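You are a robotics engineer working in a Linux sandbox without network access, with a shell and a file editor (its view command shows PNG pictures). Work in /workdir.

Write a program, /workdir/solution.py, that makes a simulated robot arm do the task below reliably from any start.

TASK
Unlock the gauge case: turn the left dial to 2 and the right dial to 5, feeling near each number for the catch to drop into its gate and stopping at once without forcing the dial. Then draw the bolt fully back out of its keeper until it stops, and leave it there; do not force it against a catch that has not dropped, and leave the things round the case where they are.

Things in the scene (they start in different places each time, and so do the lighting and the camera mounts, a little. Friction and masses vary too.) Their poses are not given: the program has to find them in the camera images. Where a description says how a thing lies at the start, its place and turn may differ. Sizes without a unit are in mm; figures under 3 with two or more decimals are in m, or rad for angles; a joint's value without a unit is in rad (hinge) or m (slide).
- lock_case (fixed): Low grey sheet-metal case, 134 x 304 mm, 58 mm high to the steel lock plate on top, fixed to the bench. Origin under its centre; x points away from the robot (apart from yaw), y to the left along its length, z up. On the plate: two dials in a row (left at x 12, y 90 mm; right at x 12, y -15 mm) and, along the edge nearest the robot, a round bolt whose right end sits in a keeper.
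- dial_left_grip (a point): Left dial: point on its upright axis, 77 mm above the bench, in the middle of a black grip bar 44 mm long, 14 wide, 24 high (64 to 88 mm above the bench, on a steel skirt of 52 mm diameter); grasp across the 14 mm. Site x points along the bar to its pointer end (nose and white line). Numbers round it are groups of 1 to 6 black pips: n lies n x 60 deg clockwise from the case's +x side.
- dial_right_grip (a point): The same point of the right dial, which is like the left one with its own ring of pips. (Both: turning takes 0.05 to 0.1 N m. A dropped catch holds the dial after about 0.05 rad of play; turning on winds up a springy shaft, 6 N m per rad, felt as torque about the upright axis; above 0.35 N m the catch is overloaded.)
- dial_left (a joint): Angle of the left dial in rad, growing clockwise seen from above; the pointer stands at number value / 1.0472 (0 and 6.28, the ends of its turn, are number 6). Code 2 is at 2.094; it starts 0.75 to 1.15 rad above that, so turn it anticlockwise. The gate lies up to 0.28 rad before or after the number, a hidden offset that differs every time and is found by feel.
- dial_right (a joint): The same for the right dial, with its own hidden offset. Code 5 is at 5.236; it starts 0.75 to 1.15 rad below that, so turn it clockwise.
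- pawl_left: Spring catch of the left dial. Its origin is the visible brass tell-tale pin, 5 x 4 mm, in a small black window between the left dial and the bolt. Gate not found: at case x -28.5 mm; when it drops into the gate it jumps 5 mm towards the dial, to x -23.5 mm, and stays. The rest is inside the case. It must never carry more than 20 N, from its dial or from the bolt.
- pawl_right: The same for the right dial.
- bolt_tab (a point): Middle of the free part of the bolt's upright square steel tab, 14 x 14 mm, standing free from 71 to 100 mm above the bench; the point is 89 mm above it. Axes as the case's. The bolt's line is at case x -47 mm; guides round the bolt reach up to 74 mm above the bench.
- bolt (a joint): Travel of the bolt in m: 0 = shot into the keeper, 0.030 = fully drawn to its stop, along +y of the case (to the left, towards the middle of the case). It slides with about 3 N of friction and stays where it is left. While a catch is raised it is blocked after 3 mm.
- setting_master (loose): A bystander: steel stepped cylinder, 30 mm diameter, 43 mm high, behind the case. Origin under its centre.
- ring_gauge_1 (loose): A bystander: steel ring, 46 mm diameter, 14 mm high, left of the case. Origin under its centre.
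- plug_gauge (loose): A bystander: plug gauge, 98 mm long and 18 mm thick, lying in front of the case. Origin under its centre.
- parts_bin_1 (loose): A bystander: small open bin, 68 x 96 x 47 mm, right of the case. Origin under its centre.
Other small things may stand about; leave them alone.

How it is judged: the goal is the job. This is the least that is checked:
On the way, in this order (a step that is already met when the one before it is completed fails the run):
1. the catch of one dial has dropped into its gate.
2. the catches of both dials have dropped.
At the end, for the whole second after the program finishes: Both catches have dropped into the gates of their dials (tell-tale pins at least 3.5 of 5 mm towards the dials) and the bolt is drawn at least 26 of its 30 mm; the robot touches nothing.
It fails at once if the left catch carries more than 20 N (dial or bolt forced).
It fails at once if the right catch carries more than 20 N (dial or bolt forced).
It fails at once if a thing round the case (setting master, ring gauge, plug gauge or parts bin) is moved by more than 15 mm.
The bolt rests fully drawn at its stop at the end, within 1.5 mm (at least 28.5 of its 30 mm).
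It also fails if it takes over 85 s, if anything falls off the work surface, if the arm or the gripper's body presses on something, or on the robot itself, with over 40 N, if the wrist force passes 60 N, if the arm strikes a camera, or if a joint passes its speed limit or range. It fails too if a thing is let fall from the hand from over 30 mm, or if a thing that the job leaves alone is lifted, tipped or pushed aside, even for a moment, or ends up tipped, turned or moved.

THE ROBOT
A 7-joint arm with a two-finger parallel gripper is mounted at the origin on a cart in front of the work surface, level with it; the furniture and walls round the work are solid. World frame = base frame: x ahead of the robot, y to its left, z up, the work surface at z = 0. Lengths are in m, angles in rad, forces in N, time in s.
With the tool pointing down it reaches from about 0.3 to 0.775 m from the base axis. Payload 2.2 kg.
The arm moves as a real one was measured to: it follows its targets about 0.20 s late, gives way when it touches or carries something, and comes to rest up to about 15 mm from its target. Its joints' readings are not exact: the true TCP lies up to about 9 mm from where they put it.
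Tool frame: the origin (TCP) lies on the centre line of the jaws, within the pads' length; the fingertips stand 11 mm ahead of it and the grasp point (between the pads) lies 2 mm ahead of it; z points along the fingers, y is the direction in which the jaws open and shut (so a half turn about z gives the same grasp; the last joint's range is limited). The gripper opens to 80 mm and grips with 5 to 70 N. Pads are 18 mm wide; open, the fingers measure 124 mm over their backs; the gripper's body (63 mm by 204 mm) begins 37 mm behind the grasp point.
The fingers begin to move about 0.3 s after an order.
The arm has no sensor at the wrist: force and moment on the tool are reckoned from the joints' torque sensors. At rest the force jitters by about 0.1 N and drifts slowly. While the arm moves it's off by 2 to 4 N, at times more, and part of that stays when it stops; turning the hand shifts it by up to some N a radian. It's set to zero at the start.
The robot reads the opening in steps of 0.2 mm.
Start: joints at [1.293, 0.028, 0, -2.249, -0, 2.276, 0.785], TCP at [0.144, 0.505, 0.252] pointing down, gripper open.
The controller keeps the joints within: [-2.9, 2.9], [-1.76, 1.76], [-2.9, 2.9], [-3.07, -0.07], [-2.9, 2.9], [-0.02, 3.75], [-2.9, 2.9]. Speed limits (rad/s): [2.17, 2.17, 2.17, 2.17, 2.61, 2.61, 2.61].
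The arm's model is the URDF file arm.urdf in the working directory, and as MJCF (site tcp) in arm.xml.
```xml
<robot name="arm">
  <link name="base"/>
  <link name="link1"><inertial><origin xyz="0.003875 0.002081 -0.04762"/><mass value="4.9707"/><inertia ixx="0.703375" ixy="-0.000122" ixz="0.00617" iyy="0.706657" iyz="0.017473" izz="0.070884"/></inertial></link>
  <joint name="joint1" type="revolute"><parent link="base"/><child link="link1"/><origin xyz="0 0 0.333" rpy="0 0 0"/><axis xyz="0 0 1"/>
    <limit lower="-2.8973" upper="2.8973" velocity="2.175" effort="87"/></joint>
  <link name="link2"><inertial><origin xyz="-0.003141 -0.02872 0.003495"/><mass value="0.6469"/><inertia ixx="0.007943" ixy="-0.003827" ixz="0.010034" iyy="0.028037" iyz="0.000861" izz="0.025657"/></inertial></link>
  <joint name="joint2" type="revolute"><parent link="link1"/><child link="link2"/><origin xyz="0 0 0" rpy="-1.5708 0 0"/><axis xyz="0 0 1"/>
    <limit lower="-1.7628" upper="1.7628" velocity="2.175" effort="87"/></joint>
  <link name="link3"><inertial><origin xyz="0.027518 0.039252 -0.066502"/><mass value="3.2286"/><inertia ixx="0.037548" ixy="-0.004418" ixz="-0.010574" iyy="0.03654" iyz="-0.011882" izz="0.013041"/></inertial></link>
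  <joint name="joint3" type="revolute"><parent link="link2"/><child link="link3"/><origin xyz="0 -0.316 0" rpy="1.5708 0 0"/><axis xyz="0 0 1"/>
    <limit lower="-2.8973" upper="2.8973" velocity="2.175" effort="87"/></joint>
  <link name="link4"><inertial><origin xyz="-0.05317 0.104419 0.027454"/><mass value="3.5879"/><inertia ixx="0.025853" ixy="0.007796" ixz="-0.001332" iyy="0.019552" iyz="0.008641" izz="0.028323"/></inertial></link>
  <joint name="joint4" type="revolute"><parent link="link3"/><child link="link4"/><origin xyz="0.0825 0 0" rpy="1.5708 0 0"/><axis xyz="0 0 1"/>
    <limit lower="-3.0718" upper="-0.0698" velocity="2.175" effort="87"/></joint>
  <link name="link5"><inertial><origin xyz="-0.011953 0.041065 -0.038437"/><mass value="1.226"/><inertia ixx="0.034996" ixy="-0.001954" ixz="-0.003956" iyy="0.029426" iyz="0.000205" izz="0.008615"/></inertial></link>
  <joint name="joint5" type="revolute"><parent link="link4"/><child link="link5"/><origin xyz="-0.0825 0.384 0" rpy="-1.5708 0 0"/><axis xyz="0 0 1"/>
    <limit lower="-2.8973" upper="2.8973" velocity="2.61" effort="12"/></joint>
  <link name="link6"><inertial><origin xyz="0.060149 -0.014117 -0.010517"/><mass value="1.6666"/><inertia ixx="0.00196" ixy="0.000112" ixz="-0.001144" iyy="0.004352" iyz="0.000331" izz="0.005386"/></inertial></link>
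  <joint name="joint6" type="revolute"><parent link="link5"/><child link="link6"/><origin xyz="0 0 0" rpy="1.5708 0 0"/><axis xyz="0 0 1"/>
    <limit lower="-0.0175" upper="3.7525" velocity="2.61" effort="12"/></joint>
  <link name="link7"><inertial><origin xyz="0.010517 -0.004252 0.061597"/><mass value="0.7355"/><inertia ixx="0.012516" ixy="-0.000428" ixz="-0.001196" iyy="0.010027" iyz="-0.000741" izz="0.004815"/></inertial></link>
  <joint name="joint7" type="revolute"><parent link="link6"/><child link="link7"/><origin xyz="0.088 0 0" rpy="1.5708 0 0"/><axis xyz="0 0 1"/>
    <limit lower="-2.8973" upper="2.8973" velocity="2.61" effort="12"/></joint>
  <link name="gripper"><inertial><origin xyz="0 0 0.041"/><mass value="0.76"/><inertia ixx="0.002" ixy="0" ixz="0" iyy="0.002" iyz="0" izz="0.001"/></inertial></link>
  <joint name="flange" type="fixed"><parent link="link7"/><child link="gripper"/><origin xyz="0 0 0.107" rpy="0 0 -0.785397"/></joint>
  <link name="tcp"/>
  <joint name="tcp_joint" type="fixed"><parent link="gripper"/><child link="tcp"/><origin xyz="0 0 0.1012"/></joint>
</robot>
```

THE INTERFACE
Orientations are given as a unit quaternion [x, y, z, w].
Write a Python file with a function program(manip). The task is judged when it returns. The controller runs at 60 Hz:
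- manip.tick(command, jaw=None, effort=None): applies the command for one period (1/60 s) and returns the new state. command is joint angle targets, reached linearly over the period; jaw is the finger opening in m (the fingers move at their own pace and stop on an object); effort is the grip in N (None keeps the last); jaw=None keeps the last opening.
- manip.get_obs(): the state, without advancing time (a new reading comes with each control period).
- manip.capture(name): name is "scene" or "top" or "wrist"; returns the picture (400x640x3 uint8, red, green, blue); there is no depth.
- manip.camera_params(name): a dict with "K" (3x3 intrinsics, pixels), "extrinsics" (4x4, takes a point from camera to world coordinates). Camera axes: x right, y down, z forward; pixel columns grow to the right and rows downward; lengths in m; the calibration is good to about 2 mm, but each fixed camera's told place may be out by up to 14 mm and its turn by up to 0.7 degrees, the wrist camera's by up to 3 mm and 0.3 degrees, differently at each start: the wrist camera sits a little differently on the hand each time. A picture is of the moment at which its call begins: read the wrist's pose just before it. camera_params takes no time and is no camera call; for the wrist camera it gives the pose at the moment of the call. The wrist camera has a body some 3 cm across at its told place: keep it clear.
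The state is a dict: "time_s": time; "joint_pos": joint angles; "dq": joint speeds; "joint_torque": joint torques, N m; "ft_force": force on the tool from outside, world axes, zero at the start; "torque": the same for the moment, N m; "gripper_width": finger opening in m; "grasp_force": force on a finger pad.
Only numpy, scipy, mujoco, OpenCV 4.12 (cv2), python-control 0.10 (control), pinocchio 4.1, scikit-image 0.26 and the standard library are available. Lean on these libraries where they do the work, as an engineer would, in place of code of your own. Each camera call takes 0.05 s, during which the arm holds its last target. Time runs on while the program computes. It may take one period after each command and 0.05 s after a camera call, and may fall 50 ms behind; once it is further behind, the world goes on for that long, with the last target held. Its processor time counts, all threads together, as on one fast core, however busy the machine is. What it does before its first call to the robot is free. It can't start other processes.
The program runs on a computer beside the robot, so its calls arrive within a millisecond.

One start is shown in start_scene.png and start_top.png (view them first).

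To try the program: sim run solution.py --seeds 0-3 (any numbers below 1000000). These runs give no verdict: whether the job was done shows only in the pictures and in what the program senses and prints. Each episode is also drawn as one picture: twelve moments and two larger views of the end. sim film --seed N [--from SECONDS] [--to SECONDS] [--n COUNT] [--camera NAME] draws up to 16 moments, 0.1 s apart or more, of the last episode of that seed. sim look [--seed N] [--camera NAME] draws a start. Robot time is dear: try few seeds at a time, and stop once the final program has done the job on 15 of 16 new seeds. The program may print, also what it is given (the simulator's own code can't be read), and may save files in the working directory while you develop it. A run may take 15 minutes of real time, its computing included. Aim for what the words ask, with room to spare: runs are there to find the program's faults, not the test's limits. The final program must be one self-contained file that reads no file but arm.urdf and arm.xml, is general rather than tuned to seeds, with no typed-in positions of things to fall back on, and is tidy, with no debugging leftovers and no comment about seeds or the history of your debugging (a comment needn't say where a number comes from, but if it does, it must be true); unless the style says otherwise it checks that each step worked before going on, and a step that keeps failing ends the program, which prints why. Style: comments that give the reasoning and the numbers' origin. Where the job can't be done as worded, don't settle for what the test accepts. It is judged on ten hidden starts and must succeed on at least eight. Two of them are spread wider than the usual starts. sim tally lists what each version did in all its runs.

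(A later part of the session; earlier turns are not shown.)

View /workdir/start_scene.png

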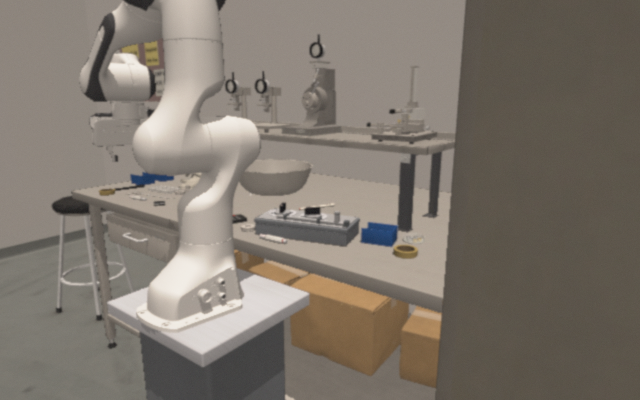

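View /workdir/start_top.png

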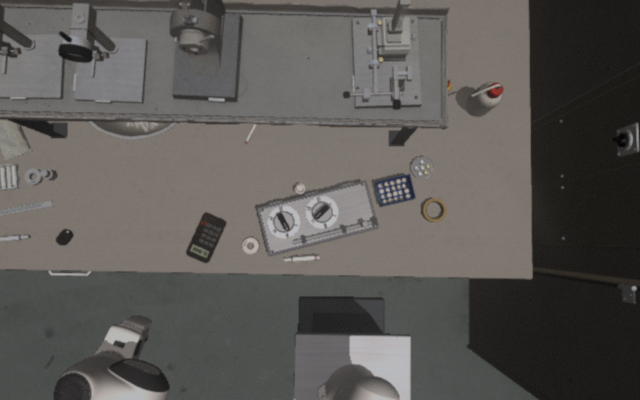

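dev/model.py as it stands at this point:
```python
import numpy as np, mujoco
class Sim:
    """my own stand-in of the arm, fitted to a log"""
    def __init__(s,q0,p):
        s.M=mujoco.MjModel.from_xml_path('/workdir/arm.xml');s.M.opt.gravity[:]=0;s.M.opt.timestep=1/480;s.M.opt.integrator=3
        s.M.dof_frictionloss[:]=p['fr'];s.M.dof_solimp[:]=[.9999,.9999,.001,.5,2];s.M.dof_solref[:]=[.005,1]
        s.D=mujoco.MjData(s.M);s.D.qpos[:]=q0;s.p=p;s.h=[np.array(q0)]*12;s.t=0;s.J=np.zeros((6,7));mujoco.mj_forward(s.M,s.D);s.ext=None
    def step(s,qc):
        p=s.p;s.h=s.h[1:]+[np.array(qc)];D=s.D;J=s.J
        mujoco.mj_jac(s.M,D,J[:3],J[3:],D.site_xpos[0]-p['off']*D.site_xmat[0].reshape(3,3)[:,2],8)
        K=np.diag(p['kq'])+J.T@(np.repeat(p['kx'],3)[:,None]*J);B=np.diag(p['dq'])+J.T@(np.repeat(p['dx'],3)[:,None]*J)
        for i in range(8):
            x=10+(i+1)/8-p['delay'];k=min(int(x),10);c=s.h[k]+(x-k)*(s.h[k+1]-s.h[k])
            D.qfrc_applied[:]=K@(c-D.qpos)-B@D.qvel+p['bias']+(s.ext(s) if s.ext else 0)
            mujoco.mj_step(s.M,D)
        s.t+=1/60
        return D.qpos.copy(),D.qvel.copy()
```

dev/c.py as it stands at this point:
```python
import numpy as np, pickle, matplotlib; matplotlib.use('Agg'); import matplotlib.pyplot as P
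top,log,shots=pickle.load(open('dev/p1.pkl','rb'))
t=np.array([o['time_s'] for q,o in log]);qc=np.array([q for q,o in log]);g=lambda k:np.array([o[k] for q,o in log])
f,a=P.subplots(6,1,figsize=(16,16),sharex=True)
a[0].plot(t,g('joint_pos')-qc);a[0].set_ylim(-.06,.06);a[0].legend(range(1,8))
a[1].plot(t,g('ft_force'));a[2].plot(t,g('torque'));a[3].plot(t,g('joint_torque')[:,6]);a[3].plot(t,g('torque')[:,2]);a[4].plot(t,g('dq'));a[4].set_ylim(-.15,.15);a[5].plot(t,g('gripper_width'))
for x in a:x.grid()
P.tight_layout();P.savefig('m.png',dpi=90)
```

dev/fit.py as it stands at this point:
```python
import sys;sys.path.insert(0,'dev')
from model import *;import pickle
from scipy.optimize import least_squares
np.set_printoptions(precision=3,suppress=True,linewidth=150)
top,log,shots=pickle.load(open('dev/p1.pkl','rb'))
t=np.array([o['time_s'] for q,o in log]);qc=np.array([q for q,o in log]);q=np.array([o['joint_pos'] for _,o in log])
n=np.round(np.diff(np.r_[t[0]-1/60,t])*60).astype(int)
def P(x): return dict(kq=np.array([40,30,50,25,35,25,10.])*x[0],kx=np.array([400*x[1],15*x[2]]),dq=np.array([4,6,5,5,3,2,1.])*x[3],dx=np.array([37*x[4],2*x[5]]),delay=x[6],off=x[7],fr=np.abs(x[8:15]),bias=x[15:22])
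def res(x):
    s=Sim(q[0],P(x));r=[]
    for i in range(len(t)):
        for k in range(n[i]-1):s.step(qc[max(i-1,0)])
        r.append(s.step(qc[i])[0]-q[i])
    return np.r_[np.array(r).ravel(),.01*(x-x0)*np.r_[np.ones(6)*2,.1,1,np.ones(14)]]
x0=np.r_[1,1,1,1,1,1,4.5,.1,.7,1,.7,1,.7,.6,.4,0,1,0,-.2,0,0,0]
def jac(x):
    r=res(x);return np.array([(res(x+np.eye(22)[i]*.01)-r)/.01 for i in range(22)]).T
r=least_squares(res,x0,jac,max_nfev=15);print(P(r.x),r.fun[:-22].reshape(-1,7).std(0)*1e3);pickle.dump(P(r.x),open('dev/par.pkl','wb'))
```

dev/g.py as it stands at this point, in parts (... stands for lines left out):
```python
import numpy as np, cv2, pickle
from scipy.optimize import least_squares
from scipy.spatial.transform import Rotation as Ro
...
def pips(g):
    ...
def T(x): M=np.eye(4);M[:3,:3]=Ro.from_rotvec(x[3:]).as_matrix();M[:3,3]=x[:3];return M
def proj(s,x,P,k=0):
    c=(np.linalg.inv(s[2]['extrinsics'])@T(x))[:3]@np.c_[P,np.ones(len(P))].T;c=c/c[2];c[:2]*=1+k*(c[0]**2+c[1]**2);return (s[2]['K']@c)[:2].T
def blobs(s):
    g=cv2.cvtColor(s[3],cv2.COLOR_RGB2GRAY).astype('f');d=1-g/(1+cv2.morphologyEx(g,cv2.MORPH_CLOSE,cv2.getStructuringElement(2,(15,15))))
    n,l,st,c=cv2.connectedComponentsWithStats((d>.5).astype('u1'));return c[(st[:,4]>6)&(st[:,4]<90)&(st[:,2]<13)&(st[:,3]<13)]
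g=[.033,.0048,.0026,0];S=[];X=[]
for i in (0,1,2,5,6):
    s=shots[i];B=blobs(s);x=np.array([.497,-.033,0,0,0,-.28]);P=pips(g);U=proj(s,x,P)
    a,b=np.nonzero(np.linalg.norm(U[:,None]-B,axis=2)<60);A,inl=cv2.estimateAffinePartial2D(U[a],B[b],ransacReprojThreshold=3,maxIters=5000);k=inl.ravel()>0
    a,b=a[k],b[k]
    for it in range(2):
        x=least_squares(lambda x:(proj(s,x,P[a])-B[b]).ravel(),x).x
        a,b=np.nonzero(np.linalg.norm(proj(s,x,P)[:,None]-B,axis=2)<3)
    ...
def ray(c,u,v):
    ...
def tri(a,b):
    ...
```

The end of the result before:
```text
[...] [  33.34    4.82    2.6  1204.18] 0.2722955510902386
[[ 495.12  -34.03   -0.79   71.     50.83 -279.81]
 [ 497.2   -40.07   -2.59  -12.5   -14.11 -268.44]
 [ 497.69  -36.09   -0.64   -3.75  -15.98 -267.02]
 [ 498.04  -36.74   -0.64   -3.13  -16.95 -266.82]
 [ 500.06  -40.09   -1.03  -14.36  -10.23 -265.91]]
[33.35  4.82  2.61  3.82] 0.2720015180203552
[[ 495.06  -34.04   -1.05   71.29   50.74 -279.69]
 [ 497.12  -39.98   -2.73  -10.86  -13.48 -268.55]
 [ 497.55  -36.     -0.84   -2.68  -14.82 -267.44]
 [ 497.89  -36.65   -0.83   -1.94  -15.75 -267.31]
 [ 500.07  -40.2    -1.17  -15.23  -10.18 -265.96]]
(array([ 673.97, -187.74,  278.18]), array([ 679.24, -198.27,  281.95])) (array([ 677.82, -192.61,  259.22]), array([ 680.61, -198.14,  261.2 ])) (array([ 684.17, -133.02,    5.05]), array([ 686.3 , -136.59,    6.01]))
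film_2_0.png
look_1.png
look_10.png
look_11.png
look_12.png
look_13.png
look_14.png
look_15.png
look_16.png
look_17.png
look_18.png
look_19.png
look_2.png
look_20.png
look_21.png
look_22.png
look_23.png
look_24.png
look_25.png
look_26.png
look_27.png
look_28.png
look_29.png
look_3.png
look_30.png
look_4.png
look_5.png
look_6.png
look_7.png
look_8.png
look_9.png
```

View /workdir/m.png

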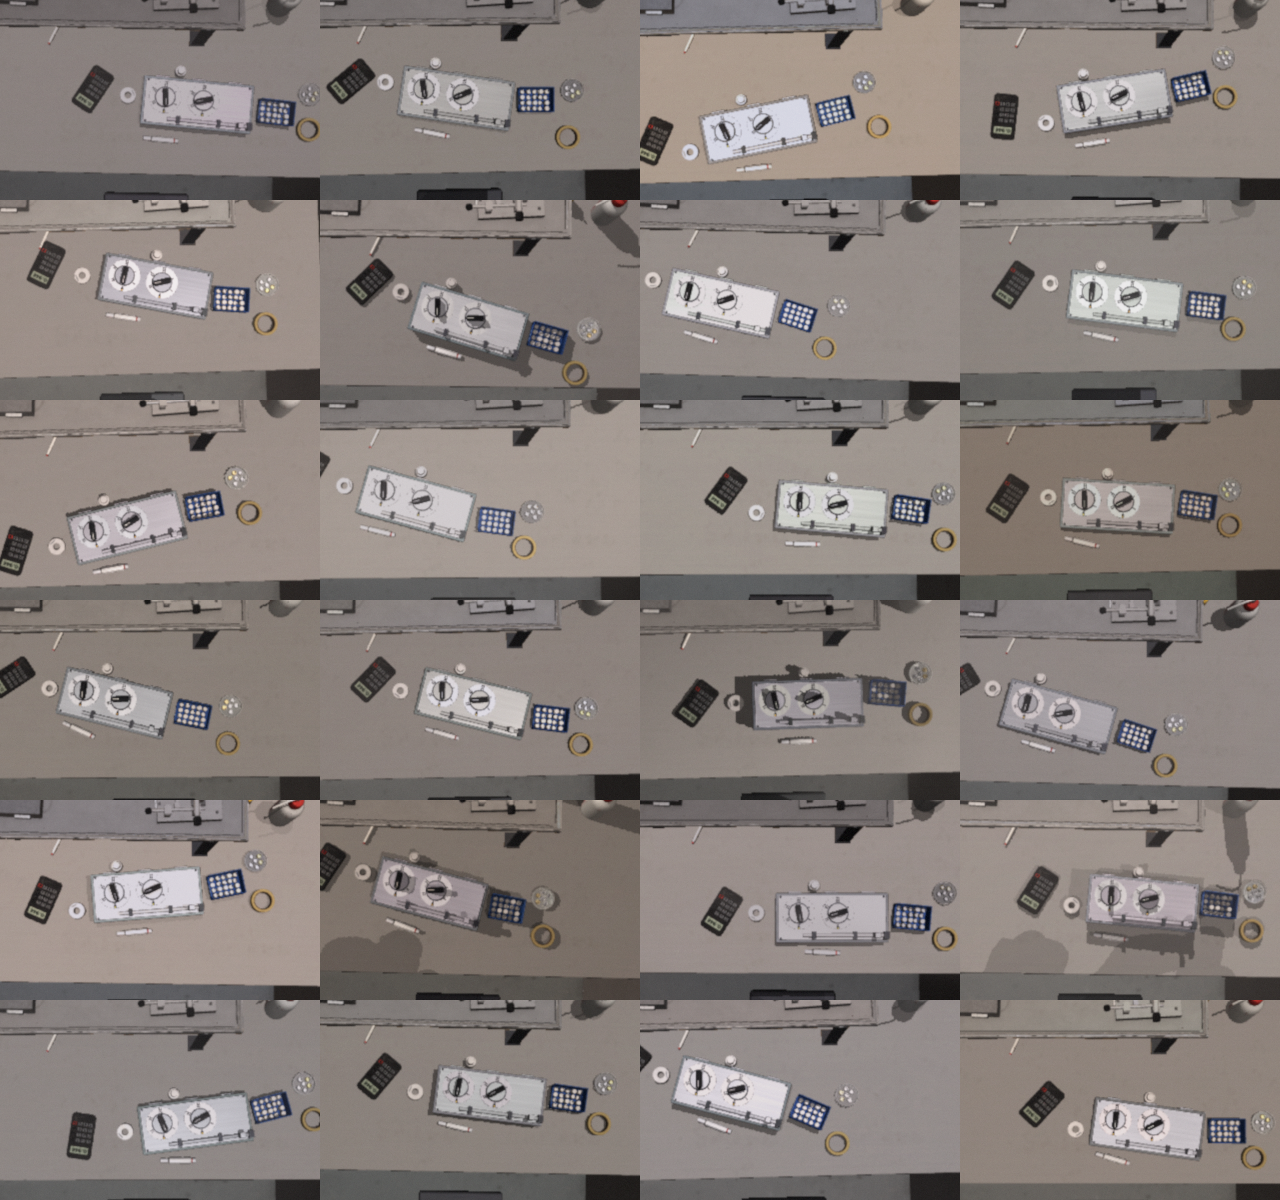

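```bash
cd /workdir; cat > solution.py <<'E'
"""Unlock the gauge case: turn each dial until its catch drops, then draw the bolt.

The top camera finds the case to within about 3 cm. The wrist camera then fixes its pose
from the pips, afresh above each thing to be gripped, so that the errors of the joint
readings cancel. Catches and the bolt's stop are found by feel; each catch is confirmed on
its tell-tale pin before the bolt is touched. Units: m, rad, N, s.
"""
from collections import deque, namedtuple

import cv2
import mujoco
import numpy as np
from scipy.optimize import least_squares
from scipy.spatial.transform import Rotation

DT = 1 / 60

# ---- The case, in its own frame (task description, unless marked as measured) ----
# sense: sign of the dial's travel (clockwise positive). hand_turn: the hand's x axis against
# the pointer; of the two equal grasps it is the one that keeps joint 7 far from its limits.
Dial = namedtuple("Dial", "name centre code sense hand_turn")
DIALS = (Dial("left", np.array([0.012, 0.090]), 2 * np.pi / 3, -1, np.pi),
         Dial("right", np.array([0.012, -0.015]), 5 * np.pi / 3, +1, 2 * np.pi))
PLATE_Z, BAR_TOP_Z, TAB_TOP_Z = 0.058, 0.088, 0.100
GRIP_WIDTH = 0.014          # of the bars and of the tab
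GATE_SPREAD = 0.28
PIN_RAISED_X, PIN_MIN_DROP = -0.0285, 0.0035
BOLT_X, BOLT_TRAVEL = -0.047, 0.030
# Measured in wrist pictures: radius of the innermost pips, radial pitch, half the spacing of
# a double row; each number's pips as (row, side). The pin's window hides two of number 3's.
PIP_RADIUS, PIP_PITCH, PIP_SIDE = 0.0333, 0.0048, 0.0026
PIP_LAYOUT = {1: [(0, 0)], 2: [(0, 0), (1, 0)], 3: [(0, 0)],
              4: [(0, 1), (0, -1), (1, 1), (1, -1)],
              5: [(0, 1), (0, -1), (1, 1), (1, -1), (2, -1)],
              6: [(0, 1), (0, -1), (1, 1), (1, -1), (2, 1), (2, -1)]}
PIN_TOP_Z = 0.060
TAB_SHOT_Y = -0.116

# ---- TCP heights; the fingertips are 11 mm lower ----
SURVEY_Z = 0.18
HOVER_Z = 0.135     # tips 24 mm over the tab, the highest part; camera below the shelf
DIAL_GRIP_Z = 0.082  # tips 7 mm over the skirt, 17 mm of bar between the pads
TAB_GRIP_Z = 0.093  # tips 8 mm over the guides, 18 mm of tab between the pads
JAW_OPEN = 0.040    # 13 mm clear on each side of a bar or the tab
GRIP_FORCE = 30.0

# ---- The arm's servo, fitted to a logged free movement ----
# It acts as a spring and damper on each joint plus one at the flange (shift, turn), gets its
# targets some periods late, and works against dry friction in the joints.
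JOINT_K = np.array([48, 36, 60, 30, 42, 30, 12.0])
JOINT_B = np.array([5.7, 8.6, 7.1, 7.1, 4.3, 2.9, 1.43])
FLANGE_K = np.repeat([395, 15.0], 3)
FLANGE_B = np.repeat([31, 1.9], 3)
JOINT_FRICTION = np.array([0.9, 1.19, 0.7, 1.03, 0.7, 0.71, 0.43])
SERVO_DELAY = 0.078


class Failure(Exception):
    """A step did not work; the message says why."""


def rot2(angle):
    c, s = np.cos(angle), np.sin(angle)
    return np.array([[c, -s], [s, c]])


def wrap(angle):
    return (angle + np.pi) % (2 * np.pi) - np.pi


class Case(namedtuple("Case", "x y z yaw")):
    """Pose of the case in the world as the joint readings see it."""

    def matrix(self):
        m = np.eye(4)
        m[:2, :2], m[:3, 3] = rot2(self.yaw), self[:3]
        return m

    def point(self, x, y, z):
        return self.matrix()[:3] @ [x, y, z, 1]


# ------------------------------------------------------------------ vision

def pip_points():
    return np.array([[*(dial.centre + rot2(-n * np.pi / 3)
                        @ [PIP_RADIUS + PIP_PITCH * row, PIP_SIDE * side]), PLATE_Z]
                     for dial in DIALS for n, pips in PIP_LAYOUT.items() for row, side in pips])


class View:
    """One picture, with the camera's pose at that moment."""

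    def __init__(self, manip, name):
        params = manip.camera_params(name)
        self.rgb = manip.capture(name).astype(np.float32)
        self.grey = cv2.cvtColor(self.rgb, cv2.COLOR_RGB2GRAY)
        self.camera = np.asarray(params["K"]) @ np.linalg.inv(params["extrinsics"])[:3]

    def project(self, case, points):
        p = self.camera @ case.matrix() @ np.c_[points, np.ones(len(points))].T
        return (p[:2] / p[2]).T

    def sample(self, image, case, x, y, z):
        """The image at a 2-D grid of case points, all at height z; 0 outside the picture."""
        x, y = np.broadcast_arrays(x, y)
        uv = self.project(case, np.c_[x.ravel(), y.ravel(), np.full(x.size, z)])
        return cv2.remap(image, uv.reshape(*x.shape, 2).astype(np.float32), None, cv2.INTER_LINEAR)

    def flatten(self, case, corner, size, z, step):
        """Grey plan view of the plane z: pixel (column, row) is at corner + step * (column, row)."""
        plane = np.array([[step, 0, corner[0]], [0, step, corner[1]], [0, 0, z], [0, 0, 1]])
        homography = self.camera @ case.matrix() @ plane
        plan = cv2.warpPerspective(self.grey, homography, (int(size[0] / step), int(size[1] / step)),
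                                   flags=cv2.INTER_LINEAR | cv2.WARP_INVERSE_MAP)
        return plan, homography


def find_case(view):
    """Rough pose from the top camera: two dark bars on bright discs, the right way apart."""
    step, corner, size = 0.002, np.array([0.2, -0.6]), (0.65, 1.2)  # all the arm can reach
    plan, _ = view.flatten(Case(0, 0, 0, 0), corner, size, 0.075, step)
    half = 21  # 42 mm, just inside the white ring
    along, across = np.mgrid[-half:half + 1, -half:half + 1] * step
    radius = np.hypot(along, across)
    score = np.full(plan.shape, -1.0, np.float32)
    inner = score[half:-half, half:-half]
    for angle in np.arange(0, np.pi, np.pi / 12):
        u, v = np.tensordot(rot2(angle), [along, across], 1)
        template = np.where(radius < 0.028, 0.75, 1.0).astype(np.float32)
        template[(abs(u) < 0.024) & (abs(v) < 0.007)] = 0.1
        match = cv2.matchTemplate(plan, cv2.GaussianBlur(template, (0, 0), 1.2), cv2.TM_CCOEFF_NORMED)
        np.maximum(inner, match, out=inner)
    rows, cols = np.nonzero((score == cv2.dilate(score, np.ones((15, 15)))) & (score > 0.45))
    spots, quality = corner + step * np.c_[cols, rows], score[rows, cols]
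    spacing = np.linalg.norm(DIALS[0].centre - DIALS[1].centre)
    # The case's +y points to the robot's left, which tells the two dials apart.
    pairs = [(min(quality[i], quality[j]), i, j) for i in range(len(spots)) for j in range(len(spots))
             if spots[i, 1] > spots[j, 1] and abs(np.linalg.norm(spots[i] - spots[j]) - spacing) < 0.01]
    if not pairs:
        raise Failure("the top camera does not show the two dials")
    _, i, j = max(pairs)
    dx, dy = spots[i] - spots[j]
    yaw = np.arctan2(-dx, dy)
    origin = (spots[i] + spots[j]) / 2 - rot2(yaw) @ (DIALS[0].centre + DIALS[1].centre) / 2
    return Case(*origin, 0.0, yaw)


def refine_case(view, case, reach):
    """Fit the pose to the pips in a wrist picture; `case` may be out by up to `reach`."""
    step, pips = 0.0004, pip_points()
    corner = pips[:, :2].min(0) - reach - 0.005
    plan, homography = view.flatten(case, corner, np.ptp(pips[:, :2], axis=0) + 2 * reach + 0.01,
                                    PLATE_Z, step)
    # A pip (3 mm) vanishes under a 5 mm closing, a shadow does not: the ratio ignores lighting.
    ground = cv2.morphologyEx(plan, cv2.MORPH_CLOSE, cv2.getStructuringElement(cv2.MORPH_ELLIPSE, (13, 13)))
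    _, _, stats, centres = cv2.connectedComponentsWithStats((plan < 0.5 * ground).astype(np.uint8))
    width, height, area = stats[:, 2] * step, stats[:, 3] * step, stats[:, 4] * step ** 2
    centres = centres[(area > 2.5e-6) & (np.minimum(width, height) > 0.0017) & (np.maximum(width, height) < 0.0045)]
    spots = corner + step * centres
    model, seen = np.nonzero(np.linalg.norm(pips[:, None, :2] - spots, axis=2) < reach)
    if len(model) < 10:
        raise Failure("the wrist camera does not show the pips")
    # Let every near pip-spot pair vote; the scale of the similarity takes up the height error.
    similarity, _ = cv2.estimateAffinePartial2D(pips[model, :2] * 1e3, spots[seen] * 1e3,
                                                ransacReprojThreshold=1.2, maxIters=8000, confidence=0.99999)
    if similarity is None:
        raise Failure("the dark spots seen are not the pips")
    expected = pips[:, :2] @ similarity[:, :2].T + similarity[:, 2] / 1e3
    model, seen = np.nonzero(np.linalg.norm(expected[:, None] - spots, axis=2) < 0.0015)
    if len(set(seen)) < 12:  # of 19 a ring; a chance match gathers far fewer
        raise Failure(f"only {len(set(seen))} pips were recognised")
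    pixels = cv2.perspectiveTransform(centres[None, seen], homography)[0]
    fit = least_squares(lambda p: (view.project(Case(*p), pips[model]) - pixels).ravel(), case,
                        loss="soft_l1", f_scale=0.5, x_scale=[1, 1, 1, 10])
    fitted = Case(*fit.x)
    if np.median(abs(fit.fun)) > 1.0 or abs(fitted.z) > 0.02 or abs(fitted.yaw - case.yaw) > 0.2:
        raise Failure("the pips do not fit the case")
    return fitted


def read_dial(view, case, dial):
    """The dial's angle, from the white line that runs between black flanks on top of its bar."""
    angles = np.arange(0, 2 * np.pi, 0.01)[:, None]
    along = np.linspace(0.005, 0.018, 14)
    image = np.log(view.grey + 10)

    def strip(side):
        x = dial.centre[0] + along * np.cos(angles) + side * np.sin(angles)
        y = dial.centre[1] - along * np.sin(angles) + side * np.cos(angles)
        return view.sample(image, case, x, y, BAR_TOP_Z).mean(1)

    contrast = strip(0) - np.maximum(strip(0.004), strip(-0.004))
    if contrast.max() < 0.4:
        raise Failure(f"the {dial.name} dial's pointer is not visible")
    weight = np.clip(contrast - 0.6 * contrast.max(), 0, None)
    return np.angle(weight @ np.exp(1j * angles[:, 0])) % (2 * np.pi)


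def pin_drop(view, case, dial):
    """How far the brass tell-tale pin has moved towards its dial."""
    step = 0.0002
    x, y = np.meshgrid(PIN_RAISED_X + np.arange(-0.007, 0.012, step),
                       dial.centre[1] + np.arange(-0.005, 0.005, step))
    rgb = view.sample(view.rgb, case, x, y, PIN_TOP_Z)
    # Red over blue as a ratio, less the lamp's tint as the grey surround shows it.
    yellow = np.log((rgb[..., 0] + 15) / (rgb[..., 2] + 15))
    yellow -= np.median(yellow)
    brass = yellow > max(0.3, 0.55 * yellow.max())
    if brass.sum() * step ** 2 < 10e-6:  # half the pin's 20 mm2
        raise Failure(f"the {dial.name} tell-tale pin is not visible")
    return x[brass].mean() - PIN_RAISED_X


# ------------------------------------------------------------------ the arm

class Arm:
    """Kinematics and a positioning loop that makes up for the servo's lag and friction."""

    def __init__(self, manip):
        self.manip = manip
        self.model = mujoco.MjModel.from_xml_path("arm.xml")
        self.data = mujoco.MjData(self.model)
        self.obs = manip.get_obs()
        self.goal = self.q
        self.trim = np.zeros(7)  # integral term, N m: learns the servo's gravity error
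        self.command = self.q

    @property
    def q(self):
        return np.array(self.obs["joint_pos"])

    def pose(self, q):
        self.data.qpos[:] = q
        mujoco.mj_kinematics(self.model, self.data)
        mujoco.mj_comPos(self.model, self.data)
        site = self.data.site("tcp")
        return site.xpos.copy(), site.xmat.reshape(3, 3).copy()

    def jacobian(self, q, flange=False):
        tcp, _ = self.pose(q)
        hand, jac = self.data.body("gripper"), np.zeros((6, 7))
        mujoco.mj_jac(self.model, self.data, jac[:3], jac[3:], hand.xpos if flange else tcp, hand.id)
        return jac

    def servo(self, q):
        """The servo's stiffness and damping matrices in joint space."""
        jac = self.jacobian(q, flange=True)
        return np.diag(JOINT_K) + jac.T * FLANGE_K @ jac, np.diag(JOINT_B) + jac.T * FLANGE_B @ jac

    def solve(self, position, yaw):
        """Joints for the hand pointing down with its x axis at `yaw`; joint 3 stays at 0."""
        target = Rotation.from_euler("xz", [np.pi, yaw]).as_matrix()
        bearing = np.arctan2(position[1], position[0])
        q = np.array([bearing, 0.2, 0, -2.3, 0, 2.5, np.pi / 4 + bearing - yaw])
        free = [0, 1, 3, 4, 5, 6]
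        for _ in range(30):
            p, r = self.pose(q)
            error = np.r_[position - p, Rotation.from_matrix(target @ r.T).as_rotvec()]
            if abs(error).max() < 1e-6:
                low, high = self.model.jnt_range.T
                if np.all((q > low + 0.08) & (q < high - 0.08)):
                    return q
                break
            q[free] += np.clip(np.linalg.solve(self.jacobian(q)[:, free], error), -0.3, 0.3)
        raise Failure(f"the hand cannot reach {np.round(position, 3)}")

    def tick(self, command, **gripper):
        self.command = command
        self.obs = self.manip.tick(command, **gripper)

    def wait(self, seconds, **gripper):
        for _ in range(round(seconds / DT)):
            self.tick(self.command, **gripper)

    def push(self, q, speed=np.zeros(7), torque=0):
        """One period of following q at `speed`, with an extra joint torque."""
        stiffness, damping = self.servo(q)
        self.tick(q + SERVO_DELAY * speed + np.linalg.solve(stiffness, damping @ speed + torque + self.trim))

    def move(self, position, yaw, tolerance=0.002, pace=1.0, guarded=False):
        """Smooth move in joint space, then close in until the TCP is within `tolerance`."""
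        start, goal = self.q, self.solve(position, yaw)
        travel = goal - start
        distance = np.linalg.norm(position - self.pose(start)[0])
        # The peak speed is 1.9 times the mean: under 60 % of each joint's limit.
        duration = max(0.7, abs(travel[:6]).max() / 0.65, abs(travel[6]) / 0.8, 2.5 * distance ** 0.5) / pace
        force = np.array(self.obs["ft_force"])

        def path(t):
            s = np.clip(t / duration, 0, 1)
            return start + travel * s ** 3 * (10 - 15 * s + 6 * s * s)

        for t in np.arange(0, duration + 2.0, DT):
            lag = path(t) - self.q
            speed = (path(t + SERVO_DELAY + DT) - path(t + SERVO_DELAY)) / DT
            stiffness, damping = self.servo(self.q)
            self.trim = np.clip(self.trim + TRIM_RATE * DT * stiffness @ np.clip(lag, -0.005, 0.005), -1.5, 1.5)
            torque = JOINT_FRICTION * np.clip(speed / 0.02 + lag / LAG_SCALE, -1, 1)
            self.tick(path(t + SERVO_DELAY + DT) + np.linalg.solve(stiffness, damping @ speed + torque + self.trim))
            if guarded and self.obs["ft_force"][2] - force[2] > 10:
                self.rest()
                raise Failure("the fingers met something on the way down")
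            miss = self.jacobian(goal) @ (goal - self.q)
            if (t > duration and np.linalg.norm(miss[:3]) < tolerance and np.linalg.norm(miss[3:]) < 8 * tolerance
                    and abs(self.obs["dq"]).max() < 0.015):
                break
        if np.linalg.norm(miss[:3]) > tolerance + 0.003:
            raise Failure(f"the hand stopped {1e3 * np.linalg.norm(miss[:3]):.0f} mm short")
        self.rest()

    def rest(self):
        """Stay here with the servo's spring slack, so that friction holds the arm still."""
        self.goal = self.q
        self.push(self.goal)

    def grip(self, what):
        self.wait(0.6, jaw=0.0, effort=GRIP_FORCE)
        for _ in range(60):
            if self.obs["grasp_force"] > 0.7 * GRIP_FORCE:
                break
            self.wait(DT)
        self.wait(0.2)
        self.rest()
        self.wait(0.2)
        if abs(self.obs["gripper_width"] - GRIP_WIDTH) > 0.003:
            raise Failure(f"{what} is not between the pads (opening {1e3 * self.obs['gripper_width']:.1f} mm)")

    def release(self):
        for _ in range(120):
            self.wait(DT, jaw=JAW_OPEN)
            if self.obs["gripper_width"] > JAW_OPEN - 0.003:
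                return
        raise Failure("the fingers did not open")

    def hand(self):
        """TCP position and the yaw of the hand's x axis, followed through whole turns."""
        p, r = self.pose(self.q)
        nominal = np.pi / 4 + self.q[0] - self.q[6]
        return p, nominal + wrap(np.arctan2(r[1, 0], r[0, 0]) - nominal)


TRIM_RATE = 2.0
LAG_SCALE = 0.008
E
cat > dev/tv.py <<'E'
import sys;sys.path[:0]=['.','dev']
import solution as S, numpy as np, cv2, pickle, glob, re, time
np.set_printoptions(precision=1,suppress=True,linewidth=150)
class M:
    def __init__(s,p,im):s.p,s.im=p,im
    def camera_params(s,n):return s.p
    def capture(s,n):return s.im
V=lambda p,im:S.View(M(p,im),'')
if __name__=='__main__':
  top,log,shots=pickle.load(open('dev/p1.pkl','rb'))
  for f in sorted(glob.glob('pics/look_*.png'),key=lambda f:int(re.findall(r'\d+',f)[0])):
    t=time.process_time();c=S.find_case(V(top[0],cv2.imread(f)[...,::-1]));print(f,np.array(c)*1e3,round(time.process_time()-t,2))
  c0=S.find_case(V(*top))
  for s in shots:
    v=V(s[2],s[3])
    try:
        t=time.process_time();c=S.refine_case(v,c0,.04);print(s[0],np.array(c)*1e3,round(time.process_time()-t,2))
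    except S.Failure as e:print(s[0],e);continue
    for d in S.DIALS:
        for f in (S.read_dial,S.pin_drop):
            try:print('   ',d.name,f.__name__,round(f(v,c,d),4),end='')
            except S.Failure as e:print('   ',e,end='')
    print()
E
python dev/tv.py
cat > dev/tc.py <<'E'
import sys;sys.path[:0]=['.','dev']
import solution as S, numpy as np, pickle
from model import Sim
np.set_printoptions(precision=2,suppress=True,linewidth=150)
class M:
    def __init__(s,p):s.s=Sim([1.293,.028,0,-2.249,0,2.276,.785],p);s.o=dict(joint_pos=s.s.D.qpos.copy(),dq=np.zeros(7),ft_force=np.zeros(3));s.vm=0
    def get_obs(s):return s.o
    def tick(s,c,**k):
        q,v=s.s.step(c);s.vm=max(s.vm,(abs(v)/np.array([2.17]*4+[2.61]*3)).max());s.o=dict(joint_pos=q,dq=v+np.random.randn(7)*.0012,ft_force=np.zeros(3));return s.o
for tr,ls in ((0,.008),(0,.004),(1,.008),(2,.008),(4,.008),(2,.004),(4,.004),(2,.016),(4,.016)):
  S.TRIM_RATE,S.LAG_SCALE=tr,ls;R=[]
  for k in range(6):
    r=np.random.default_rng(k);p=pickle.load(open('dev/par.pkl','rb'))
    if k:p['fr']=p['fr']*r.uniform(.7,1.3,7);p['kq']=p['kq']*r.uniform(.8,1.2);p['bias']=p['bias']*r.uniform(-1,1.5,7);p['delay']+=r.uniform(-1,1)
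    m=M(p);a=S.Arm(m);E=[]
    for P,y,tol in (((.46,0,.24),0,.01),((.48,0,.18),0,.005),((.53,.05,.135),0,.002),((.533,.052,.082),0.03,.001),((.533,.052,.135),0.03,.003),((.5,-.05,.135),1.9,.002),((.498,-.052,.082),1.9,.001)):
        try:a.move(np.array(P),y,tol)
        except S.Failure:pass
        a.wait(.15);q=a.q;a.wait(.3);e=a.jacobian(q)@(a.solve(np.array(P),y)-a.q)
        if tol==.001:E.append([np.linalg.norm(e[:3])*1e3,np.linalg.norm(e[3:])*1e3,abs(a.q-q).max()*1e3])
    R.append([m.s.t-7*.45,m.vm,*np.max(E,0)])
  print(tr,ls,np.mean(R,0),np.max(R,0))
E
python dev/tc.py
```

```text
pics/look_1.png [ 496.5  -29.3    0.  -297.1] 0.05
pics/look_2.png [492.3 218.6   0.  291.5] 0.04
pics/look_3.png [ 524.9   59.6    0.  -197.4] 0.05
pics/look_4.png [567.2  54.9   0.   58.8] 0.04
pics/look_5.png [ 539.7   29.2    0.  -231.1] 0.04
pics/look_6.png [ 513.6   22.2    0.  -119.4] 0.04
pics/look_7.png [525.3 -86.1   0.  -99.7] 0.04
pics/look_8.png [ 544.3   77.8    0.  -155.6] 0.04
pics/look_9.png [461.6 124.9   0.  197.4] 0.04
pics/look_10.png [536.1  29.1   0.  158.7] 0.04
pics/look_11.png [ 578.5   25.2    0.  -178.1] 0.04
pics/look_12.png [ 482.3   43.1    0.  -273. ] 0.05
pics/look_13.png [ 531.1  229.     0.  -220.8] 0.04
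pics/look_14.png [ 538.1    2.4    0.  -133.8] 0.05
pics/look_15.png [466.8 104.7   0.  254.4] 0.05
pics/look_16.png [ 531.9  188.7    0.  -254.4] 0.05
pics/look_17.png [515.4 -71.2   0.  -97.7] 0.04
pics/look_18.png [522.9  20.2   0.  -56.5] 0.04
pics/look_19.png [ 533.6  136.3    0.  -235.5] 0.05
pics/look_20.png [ 531.4   33.4    0.  -240.2] 0.05
pics/look_21.png [531.5  -4.9   0.   39.2] 0.04
pics/look_22.png [ 495.9  180.7    0.  -254.4] 0.04
pics/look_23.png [555.   47.7   0.   79.8] 0.04
pics/look_24.png [ 557.4  147.4    0.  -240.2] 0.05
pics/look_25.png [491.7 -71.7   0.   19.2] 0.05
pics/look_26.png [ 529.6  -47.8    0.  -119.4] 0.05
pics/look_27.png [476.3 -80.8   0.  139.1] 0.05
pics/look_28.png [ 549.9  -11.5    0.  -139.1] 0.05
pics/look_29.png [ 558.3  201.1    0.  -273. ] 0.05
pics/look_30.png [ 462.   -58.5    0.  -136.4] 0.04
look [ 497.1  -38.6   -4.2 -271.3] 0.02
    left read_dial 3.3043    left pin_drop -0.0007    right read_dial 4.342    right pin_drop -0.0008
look2 [ 496.5  -39.2   -2.  -269.2] 0.01
    left read_dial 3.3319    left pin_drop -0.0006    right read_dial 4.3366    right pin_drop -0.0006
left [ 496.9  -35.7   -0.  -267.8] 0.02
    left read_dial 2.9238    left pin_drop -0.0003    right read_dial 4.2168    right pin_drop -0.0
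left14 [ 496.9  -35.7   -0.1 -267.8] 0.02
    left read_dial 2.9233    left pin_drop -0.0003    right read_dial 4.2161    right pin_drop -0.0
left0 [ 496.9  -35.7   -0.1 -267.9] 0.02
    left read_dial 2.9235    left pin_drop -0.0003    right read_dial 4.2165    right pin_drop -0.0
turned [ 497.1  -36.4   -0.1 -268.5] 0.02
    left read_dial 2.9249    left pin_drop -0.0003    right read_dial 4.2206    the right tell-tale pin is not visible
right [ 499.6  -39.2   -0.7 -264.5] 0.02
    left read_dial 2.9524    the left tell-tale pin is not visible    right read_dial 4.3562    right pin_drop -0.0015
tab only 1 pips were recognised
tab2 only 1 pips were recognised
0 0.008 [15.51  0.58  2.66  4.5   0.  ] [17.05  0.58  4.74  7.69  0.  ]
0 0.004 [14.78  0.58  2.11  3.54  0.  ] [17.03  0.58  4.87  4.8   0.  ]
1 0.008 [13.81  0.59  1.12  4.27  0.  ] [14.52  0.59  1.37  5.89  0.  ]
2 0.008 [12.63  0.59  0.97  3.97  0.  ] [13.37  0.59  1.11  4.72  0.  ]
4 0.008 [12.08  0.58  0.81  3.54  0.04] [13.58  0.59  0.97  5.57  0.26]
2 0.004 [12.09  0.59  0.99  3.56  0.  ] [13.    0.59  1.16  5.17  0.  ]
4 0.004 [11.71  0.58  0.8   2.76  0.  ] [12.18  0.58  0.93  3.84  0.  ]
2 0.016 [13.61  0.59  1.29  5.84  0.11] [15.17  0.59  2.02  7.92  0.57]
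4 0.016 [12.92  0.58  1.    3.45  0.04] [15.27  0.59  1.61  7.06  0.14]
```

```bash
cd /workdir; cat > dev/ov.py <<'E'
from tv import *
top,log,shots=pickle.load(open('dev/p1.pkl','rb'));c0=S.find_case(V(*top));O=[]
for i in (0,1,2,6):
    s=shots[i];v=V(s[2],s[3]);c=S.refine_case(v,c0,.04);im=cv2.resize(s[3][...,::-1],None,fx=1.5,fy=1.5,interpolation=cv2.INTER_CUBIC)
    P=[S.pip_points()]+[np.array([[*d.centre,z] for z in (.058,.088)]) for d in S.DIALS]
    for u in v.project(c,np.vstack(P)):cv2.circle(im,tuple(np.round(((u+.5)*1.5-.5)*16).astype(int)),24,(0,0,255),-1,16,4)
    O.append(im)
cv2.imwrite('m.png',np.vstack([np.hstack(O[:2]),np.hstack(O[2:])]))
E
python dev/ov.py
```

View /workdir/m.png

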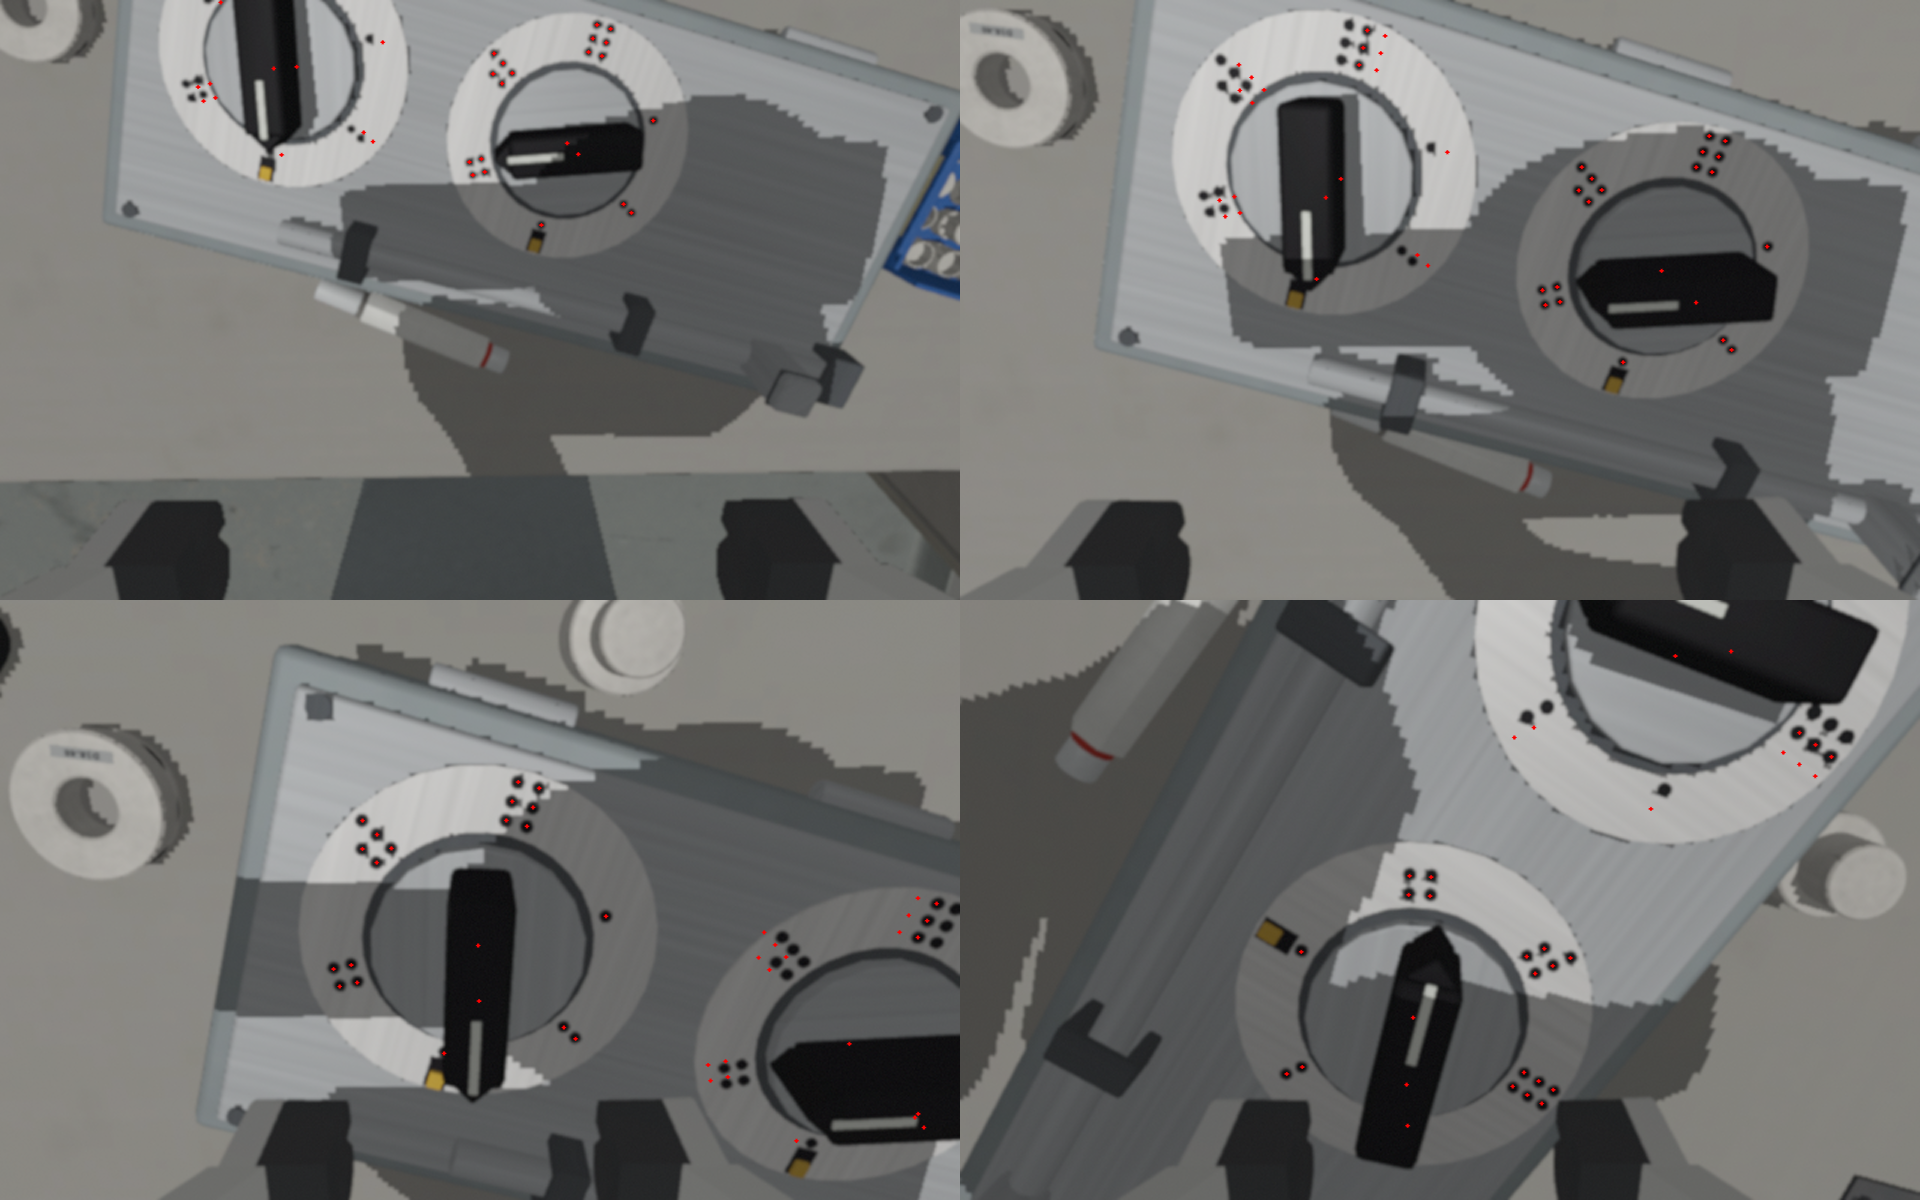

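```bash
cd /workdir; sed -i 's/g=\[.033,.0048,.0026,0\]/g=[.0318,.0046,.0025,0]/; s/x=np.array(\[.497,-.033,0,0,0,-.28\])/x=np.array([.497,-.033,.007,0,0,-.27])/' dev/g.py; python dev/g.py
```

```text
look 26 [ 498.95  -37.77    7.51  -10.87   -9.31 -269.54] 0.12893638367056642
look2 37 [ 500.26  -36.36    7.12   -7.42  -16.39 -267.63] 0.13868732309477466
left 34 [ 500.89  -36.08    6.83   -4.84  -15.97 -266.72] 0.14916714862610767
turned 36 [ 501.14  -36.      6.8    -2.69  -16.91 -267.46] 0.29477093505784085
right 26 [ 499.18  -36.15    6.28  -13.     -9.81 -265.4 ] 0.12901720933744684
[   31.8      4.6      2.5  13988.21] 0.19148053603808354
[[ 498.98  -37.79    7.51  -11.19   -9.77 -269.51]
 [ 500.25  -36.36    7.13   -7.45  -16.25 -267.55]
 [ 500.92  -36.08    6.84   -4.87  -16.27 -266.69]
 [ 501.12  -36.12    6.89   -4.68  -16.23 -266.71]
 [ 499.19  -36.16    6.27  -13.05  -10.01 -265.4 ]]
[31.79  4.6   2.5   2.7 ] 0.1940121629745149
[[ 498.94  -37.82    7.43  -11.82   -9.7  -269.31]
 [ 500.2   -36.34    7.06   -7.1   -15.62 -267.6 ]
 [ 500.85  -35.98    6.72   -3.53  -15.52 -267.12]
 [ 501.05  -36.02    6.77   -3.27  -15.43 -267.15]
 [ 499.19  -36.24    6.2   -14.15   -9.96 -265.64]]
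(array([ 673.97, -187.74,  278.18]), array([ 679.24, -198.27,  281.95])) (array([ 677.82, -192.61,  259.22]), array([ 680.61, -198.14,  261.2 ])) (array([ 684.17, -133.02,    5.05]), array([ 686.3 , -136.59,    6.01]))
```

```bash
cd /workdir; python - <<'E'
s=open('solution.py').read()
def rep(a,b):
    global s
    assert s.count(a)==1,a
    s=s.replace(a,b)
rep("0.0333, 0.0048, 0.0026","0.0318, 0.0046, 0.0025")
rep('''"x y z yaw")):''','''"x y z roll pitch yaw")):''')
rep('''        m[:2, :2], m[:3, 3] = rot2(self.yaw), self[:3]
        return m

    def point(self, x, y, z):
        return self.matrix()[:3] @ [x, y, z, 1]
''','''        m[:3, :3], m[:3, 3] = Rotation.from_euler("xyz", self[3:]).as_matrix(), self[:3]
        return m


WORLD = Case(0, 0, 0, 0, 0, 0)
''')
rep("Case(0, 0, 0, 0), corner","WORLD, corner")
rep("Case(*origin, 0.0, yaw)","Case(*origin, 0.0, 0.0, 0.0, yaw)")
rep('''    fit = least_squares(lambda p: (view.project(Case(*p), pips[model]) - pixels).ravel(), case,
                        loss="soft_l1", f_scale=0.5, x_scale=[1, 1, 1, 10])
''','''
    def residual(p):
        # Tilt shows only weakly in one ring, so it is held near the last estimate.
        return np.r_[(view.project(Case(*p), pips[model]) - pixels).ravel(), 25 * (p[3:5] - case[3:5])]

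    fit = least_squares(residual, case, loss="soft_l1", f_scale=0.5, x_scale=[1, 1, 1, 10, 10, 10])
''')
rep('''    def solve(self, position, yaw):
        """Joints for the hand pointing down with its x axis at `yaw`; joint 3 stays at 0."""
        target = Rotation.from_euler("xz", [np.pi, yaw]).as_matrix()
        bearing = np.arctan2(position[1], position[0])
        q = np.array([bearing, 0.2, 0, -2.3, 0, 2.5, np.pi / 4 + bearing - yaw])
''','''    def solve(self, case, point, yaw):
        """Joints for the hand square to the case, its x axis at `yaw` there; joint 3 stays at 0."""
        position = case.matrix()[:3] @ [*point, 1]
        target = case.matrix()[:3, :3] @ Rotation.from_euler("xz", [np.pi, yaw]).as_matrix()
        bearing = np.arctan2(position[1], position[0])
        q = np.array([bearing, 0.2, 0, -2.3, 0, 2.5, np.pi / 4 + bearing - case.yaw - yaw])
''')
rep("def move(self, position, yaw, tolerance=0.002, pace=1.0, guarded=False):","def move(self, case, point, yaw, tolerance=0.002, guarded=False):")
rep("self.solve(position, yaw)\n","self.solve(case, point, yaw)\n")
rep("np.linalg.norm(position - self.pose(start)[0])","np.linalg.norm(self.pose(goal)[0] - self.pose(start)[0])")
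rep("2.5 * distance ** 0.5) / pace","3 * distance ** 0.5)")
rep("TRIM_RATE * DT","3 * DT");rep("LAG_SCALE, -1","0.005, -1")
rep("        self.goal = self.q\n        self.trim","        self.trim")
rep("        self.goal = self.q\n        self.push(self.goal)","        self.push(self.q)")
s=s[:s.index("    def hand(self):")]
s+='''    def hand(self, case):
        """TCP position in the case's frame and the yaw of the hand's x axis there, unwrapped."""
        p, r = self.pose(self.q)
        to_case = np.linalg.inv(case.matrix())[:3]
        axis = to_case[:, :3] @ r[:, 0]
        nominal = np.pi / 4 + self.q[0] - self.q[6] - case.yaw
        return to_case @ [*p, 1], nominal + wrap(np.arctan2(axis[1], axis[0]) - nominal)

    def rise(self, case, z=HOVER_Z):
        point, yaw = self.hand(case)
        self.move(case, (*point[:2], z), yaw, tolerance=0.003)


# ------------------------------------------------------------------ the job

def look(arm, case, reach=0.015):
    view = View(arm.manip, "wrist")
    return view, refine_case(view, case, reach)


def turn_to_gate(arm, case, dial):
    start = arm.q
    wrist = np.eye(7)[6] * dial.sense
    stiffness, damping = arm.servo(start)
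    to_code = dial.sense * (dial.code - (dial.hand_turn - arm.hand(case)[1]))
    slow_from, end = to_code - GATE_SPREAD - 0.12, to_code + GATE_SPREAD + 0.15
    turned, speed = 0.0, 0.0
    sent = deque([arm.command] * 6, maxlen=6)
    hist = []
    found = False
    while turned < end:
        speed += np.clip((0.3 if turned < slow_from - 0.06 else 0.08) - speed, -0.8 * DT, 0.8 * DT)
        turned += speed * DT
        arm.push(start + wrist * turned, wrist * speed, wrist * JOINT_FRICTION)
        sent.append(arm.command)
        load = wrist @ (stiffness @ (0.7 * sent[0] + 0.3 * sent[1] - arm.q) - damping @ wrist * speed - arm.trim - wrist * JOINT_FRICTION)
        DBG.append((arm.obs["time_s"], turned, load, speed))
        if turned > slow_from:
            hist.append(load)
            if len(hist) > 20 and load - np.median(hist[-90:]) > 0.05:
                found = True
                break
    arm.push(arm.q, torque=-wrist * JOINT_FRICTION)
    arm.wait(0.4)
    arm.rest()
    print(dial.name, found, "offset", turned - to_code)
    return found


def unlock(arm, case, dial, angle):
    arm.move(case, (*dial.centre, HOVER_Z), dial.hand_turn - angle)
    view, case = look(arm, case)
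    angle = read_dial(view, case, dial)
    print(np.round(case, 4), angle)
    arm.move(case, (*dial.centre, DIAL_GRIP_Z), dial.hand_turn - angle, tolerance=0.001, guarded=True)
    arm.grip(f"the {dial.name} dial")
    print("gripped", arm.hand(case), arm.obs["gripper_width"])
    turn_to_gate(arm, case, dial)
    arm.release()
    arm.rise(case)
    view, case = look(arm, case)
    print("pin", pin_drop(view, case, dial), read_dial(view, case, dial))
    return case


DBG = []


def program(manip):
    arm = Arm(manip)
    case = find_case(View(manip, "top"))
    arm.wait(DT, jaw=JAW_OPEN)
    middle = (DIALS[0].centre + DIALS[1].centre) / 2
    arm.move(case, (-0.06, middle[1], 0.24), 0, tolerance=0.02)
    arm.move(case, (-0.02, middle[1], SURVEY_Z), 0, tolerance=0.005)
    view, case = look(arm, case, reach=0.045)
    angles = [read_dial(view, case, dial) for dial in DIALS]
    print(np.round(case, 4), angles, [pin_drop(view, case, dial) for dial in DIALS])
    for dial, angle in zip(DIALS, angles):
        case = unlock(arm, case, dial, angle)
    arm.move(case, (-0.03, -0.025, 0.19), 0, tolerance=0.005)
    view, case = look(arm, case)
    print(np.round(case, 4), [pin_drop(view, case, dial) for dial in DIALS])
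    arm.move(case, (-0.03, -0.08, 0.15), 0, tolerance=0.005)
    View(manip, "wrist")
'''
open('solution.py','w').write(s)
E
cat > dev/wrap.txt <<'E'


# ---- development recorder ----
_program = program
def program(manip):
    import pickle, time
    class R:
        def __init__(s): s.log=[];s.shots=[]
        def tick(s,c,**k): o=manip.tick(c,**k);s.log.append((np.array(c),o));return o
        def get_obs(s): return manip.get_obs()
        def camera_params(s,n): return manip.camera_params(n)
        def capture(s,n):
            o=manip.get_obs();p=manip.camera_params(n);im=manip.capture(n);s.shots.append((n,o,p,im));return im
    r=R()
    try: _program(r)
    finally:
        f='/workdir/dev/logs/%d.pkl'%(time.time()*1000)
        pickle.dump((r.log,r.shots,globals().get('DBG')),open(f,'wb'));print(f)
E
mkdir -p dev/logs; cat > dev/run.sh <<'E'
cd /workdir; cat solution.py dev/wrap.txt > dev/rec.py; sim run dev/rec.py --seeds $1
E
python dev/tv.py | tail -17; sh dev/run.sh 0
```

```text
pics/look_30.png [ 462.   -58.5    0.     0.     0.  -136.4] 0.04
look [ 498.9  -37.7    7.4   -7.    -9.9 -269.8] 0.02
    left read_dial 2.891    left pin_drop 0.001    right read_dial 4.377    right pin_drop 0.001
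look2 [ 500.2  -36.3    7.1   -4.9  -16.4 -267.8] 0.02
    left read_dial 2.8955    left pin_drop 0.001    right read_dial 4.4047    right pin_drop 0.0011
left [ 500.9  -36.     6.9   -2.3  -16.7 -266.8] 0.02
    left read_dial 2.9093    left pin_drop 0.0011    right read_dial 4.4501    right pin_drop 0.0014
left14 [ 500.9  -36.1    6.9   -2.8  -16.4 -266.6] 0.02
    left read_dial 2.9083    left pin_drop 0.0011    right read_dial 4.45    right pin_drop 0.0014
left0 [ 500.9  -36.1    6.9   -2.6  -16.3 -266.7] 0.02
    left read_dial 2.9088    left pin_drop 0.0011    right read_dial 4.4501    right pin_drop 0.0014
turned [ 501.1  -36.1    6.9   -2.8  -16.7 -266.7] 0.02
    left read_dial 2.9162    left pin_drop 0.0011    right read_dial 4.4528    the right tell-tale pin is not visible
right [ 499.2  -36.2    6.3  -11.9  -11.7 -265.2] 0.02
    left read_dial 3.3214    the left tell-tale pin is not visible    right read_dial 4.3645    right pin_drop 0.0005
tab only 1 pips were recognised
tab2 only 1 pips were recognised
seed 0: ran (38.02 s)
  peaks (forces smoothed over 0.04 s; joint_speed as a share of its limit): {'wrist_N': 8.97, 'joint_speed': 0.6}
  printed:
    [ 0.4998 -0.0359  0.0073 -0.0052 -0.0154 -0.2674] [np.float64(2.8756466762628197), np.float64(4.394213131571313)] [np.float64(0.001158241758241748), np.float64(0.0011670175438596372)]
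    [ 0.5009 -0.0362  0.0069 -0.0035 -0.0177 -0.2665] 2.904777102601779
    gripped (array([0.01162943, 0.09201858, 0.08261227]), np.float64(0.2399663496854229)) 0.01394
    left True offset 0.10843546515548208
    pin 0.005238198757763955 1.9994906349522217
    [ 0.4987 -0.0365  0.0063 -0.0105 -0.0109 -0.2656] 4.374496622265707
    gripped (array([ 0.01084917, -0.01507709,  0.08169345]), np.float64(1.9057259289917106)) 0.01394
    right True offset 0.21113828887154495
    pin 0.005351070336391414 5.411051337311148
    [ 0.4977 -0.0363  0.007  -0.008  -0.0154 -0.2673] [np.float64(0.00508252911813642), np.float64(0.0051294117647058615)]
    /workdir/dev/logs/1799222219543.pkl
seed 0 drawn, picture: /workdir/pics/film_3_0.png
1 run
```

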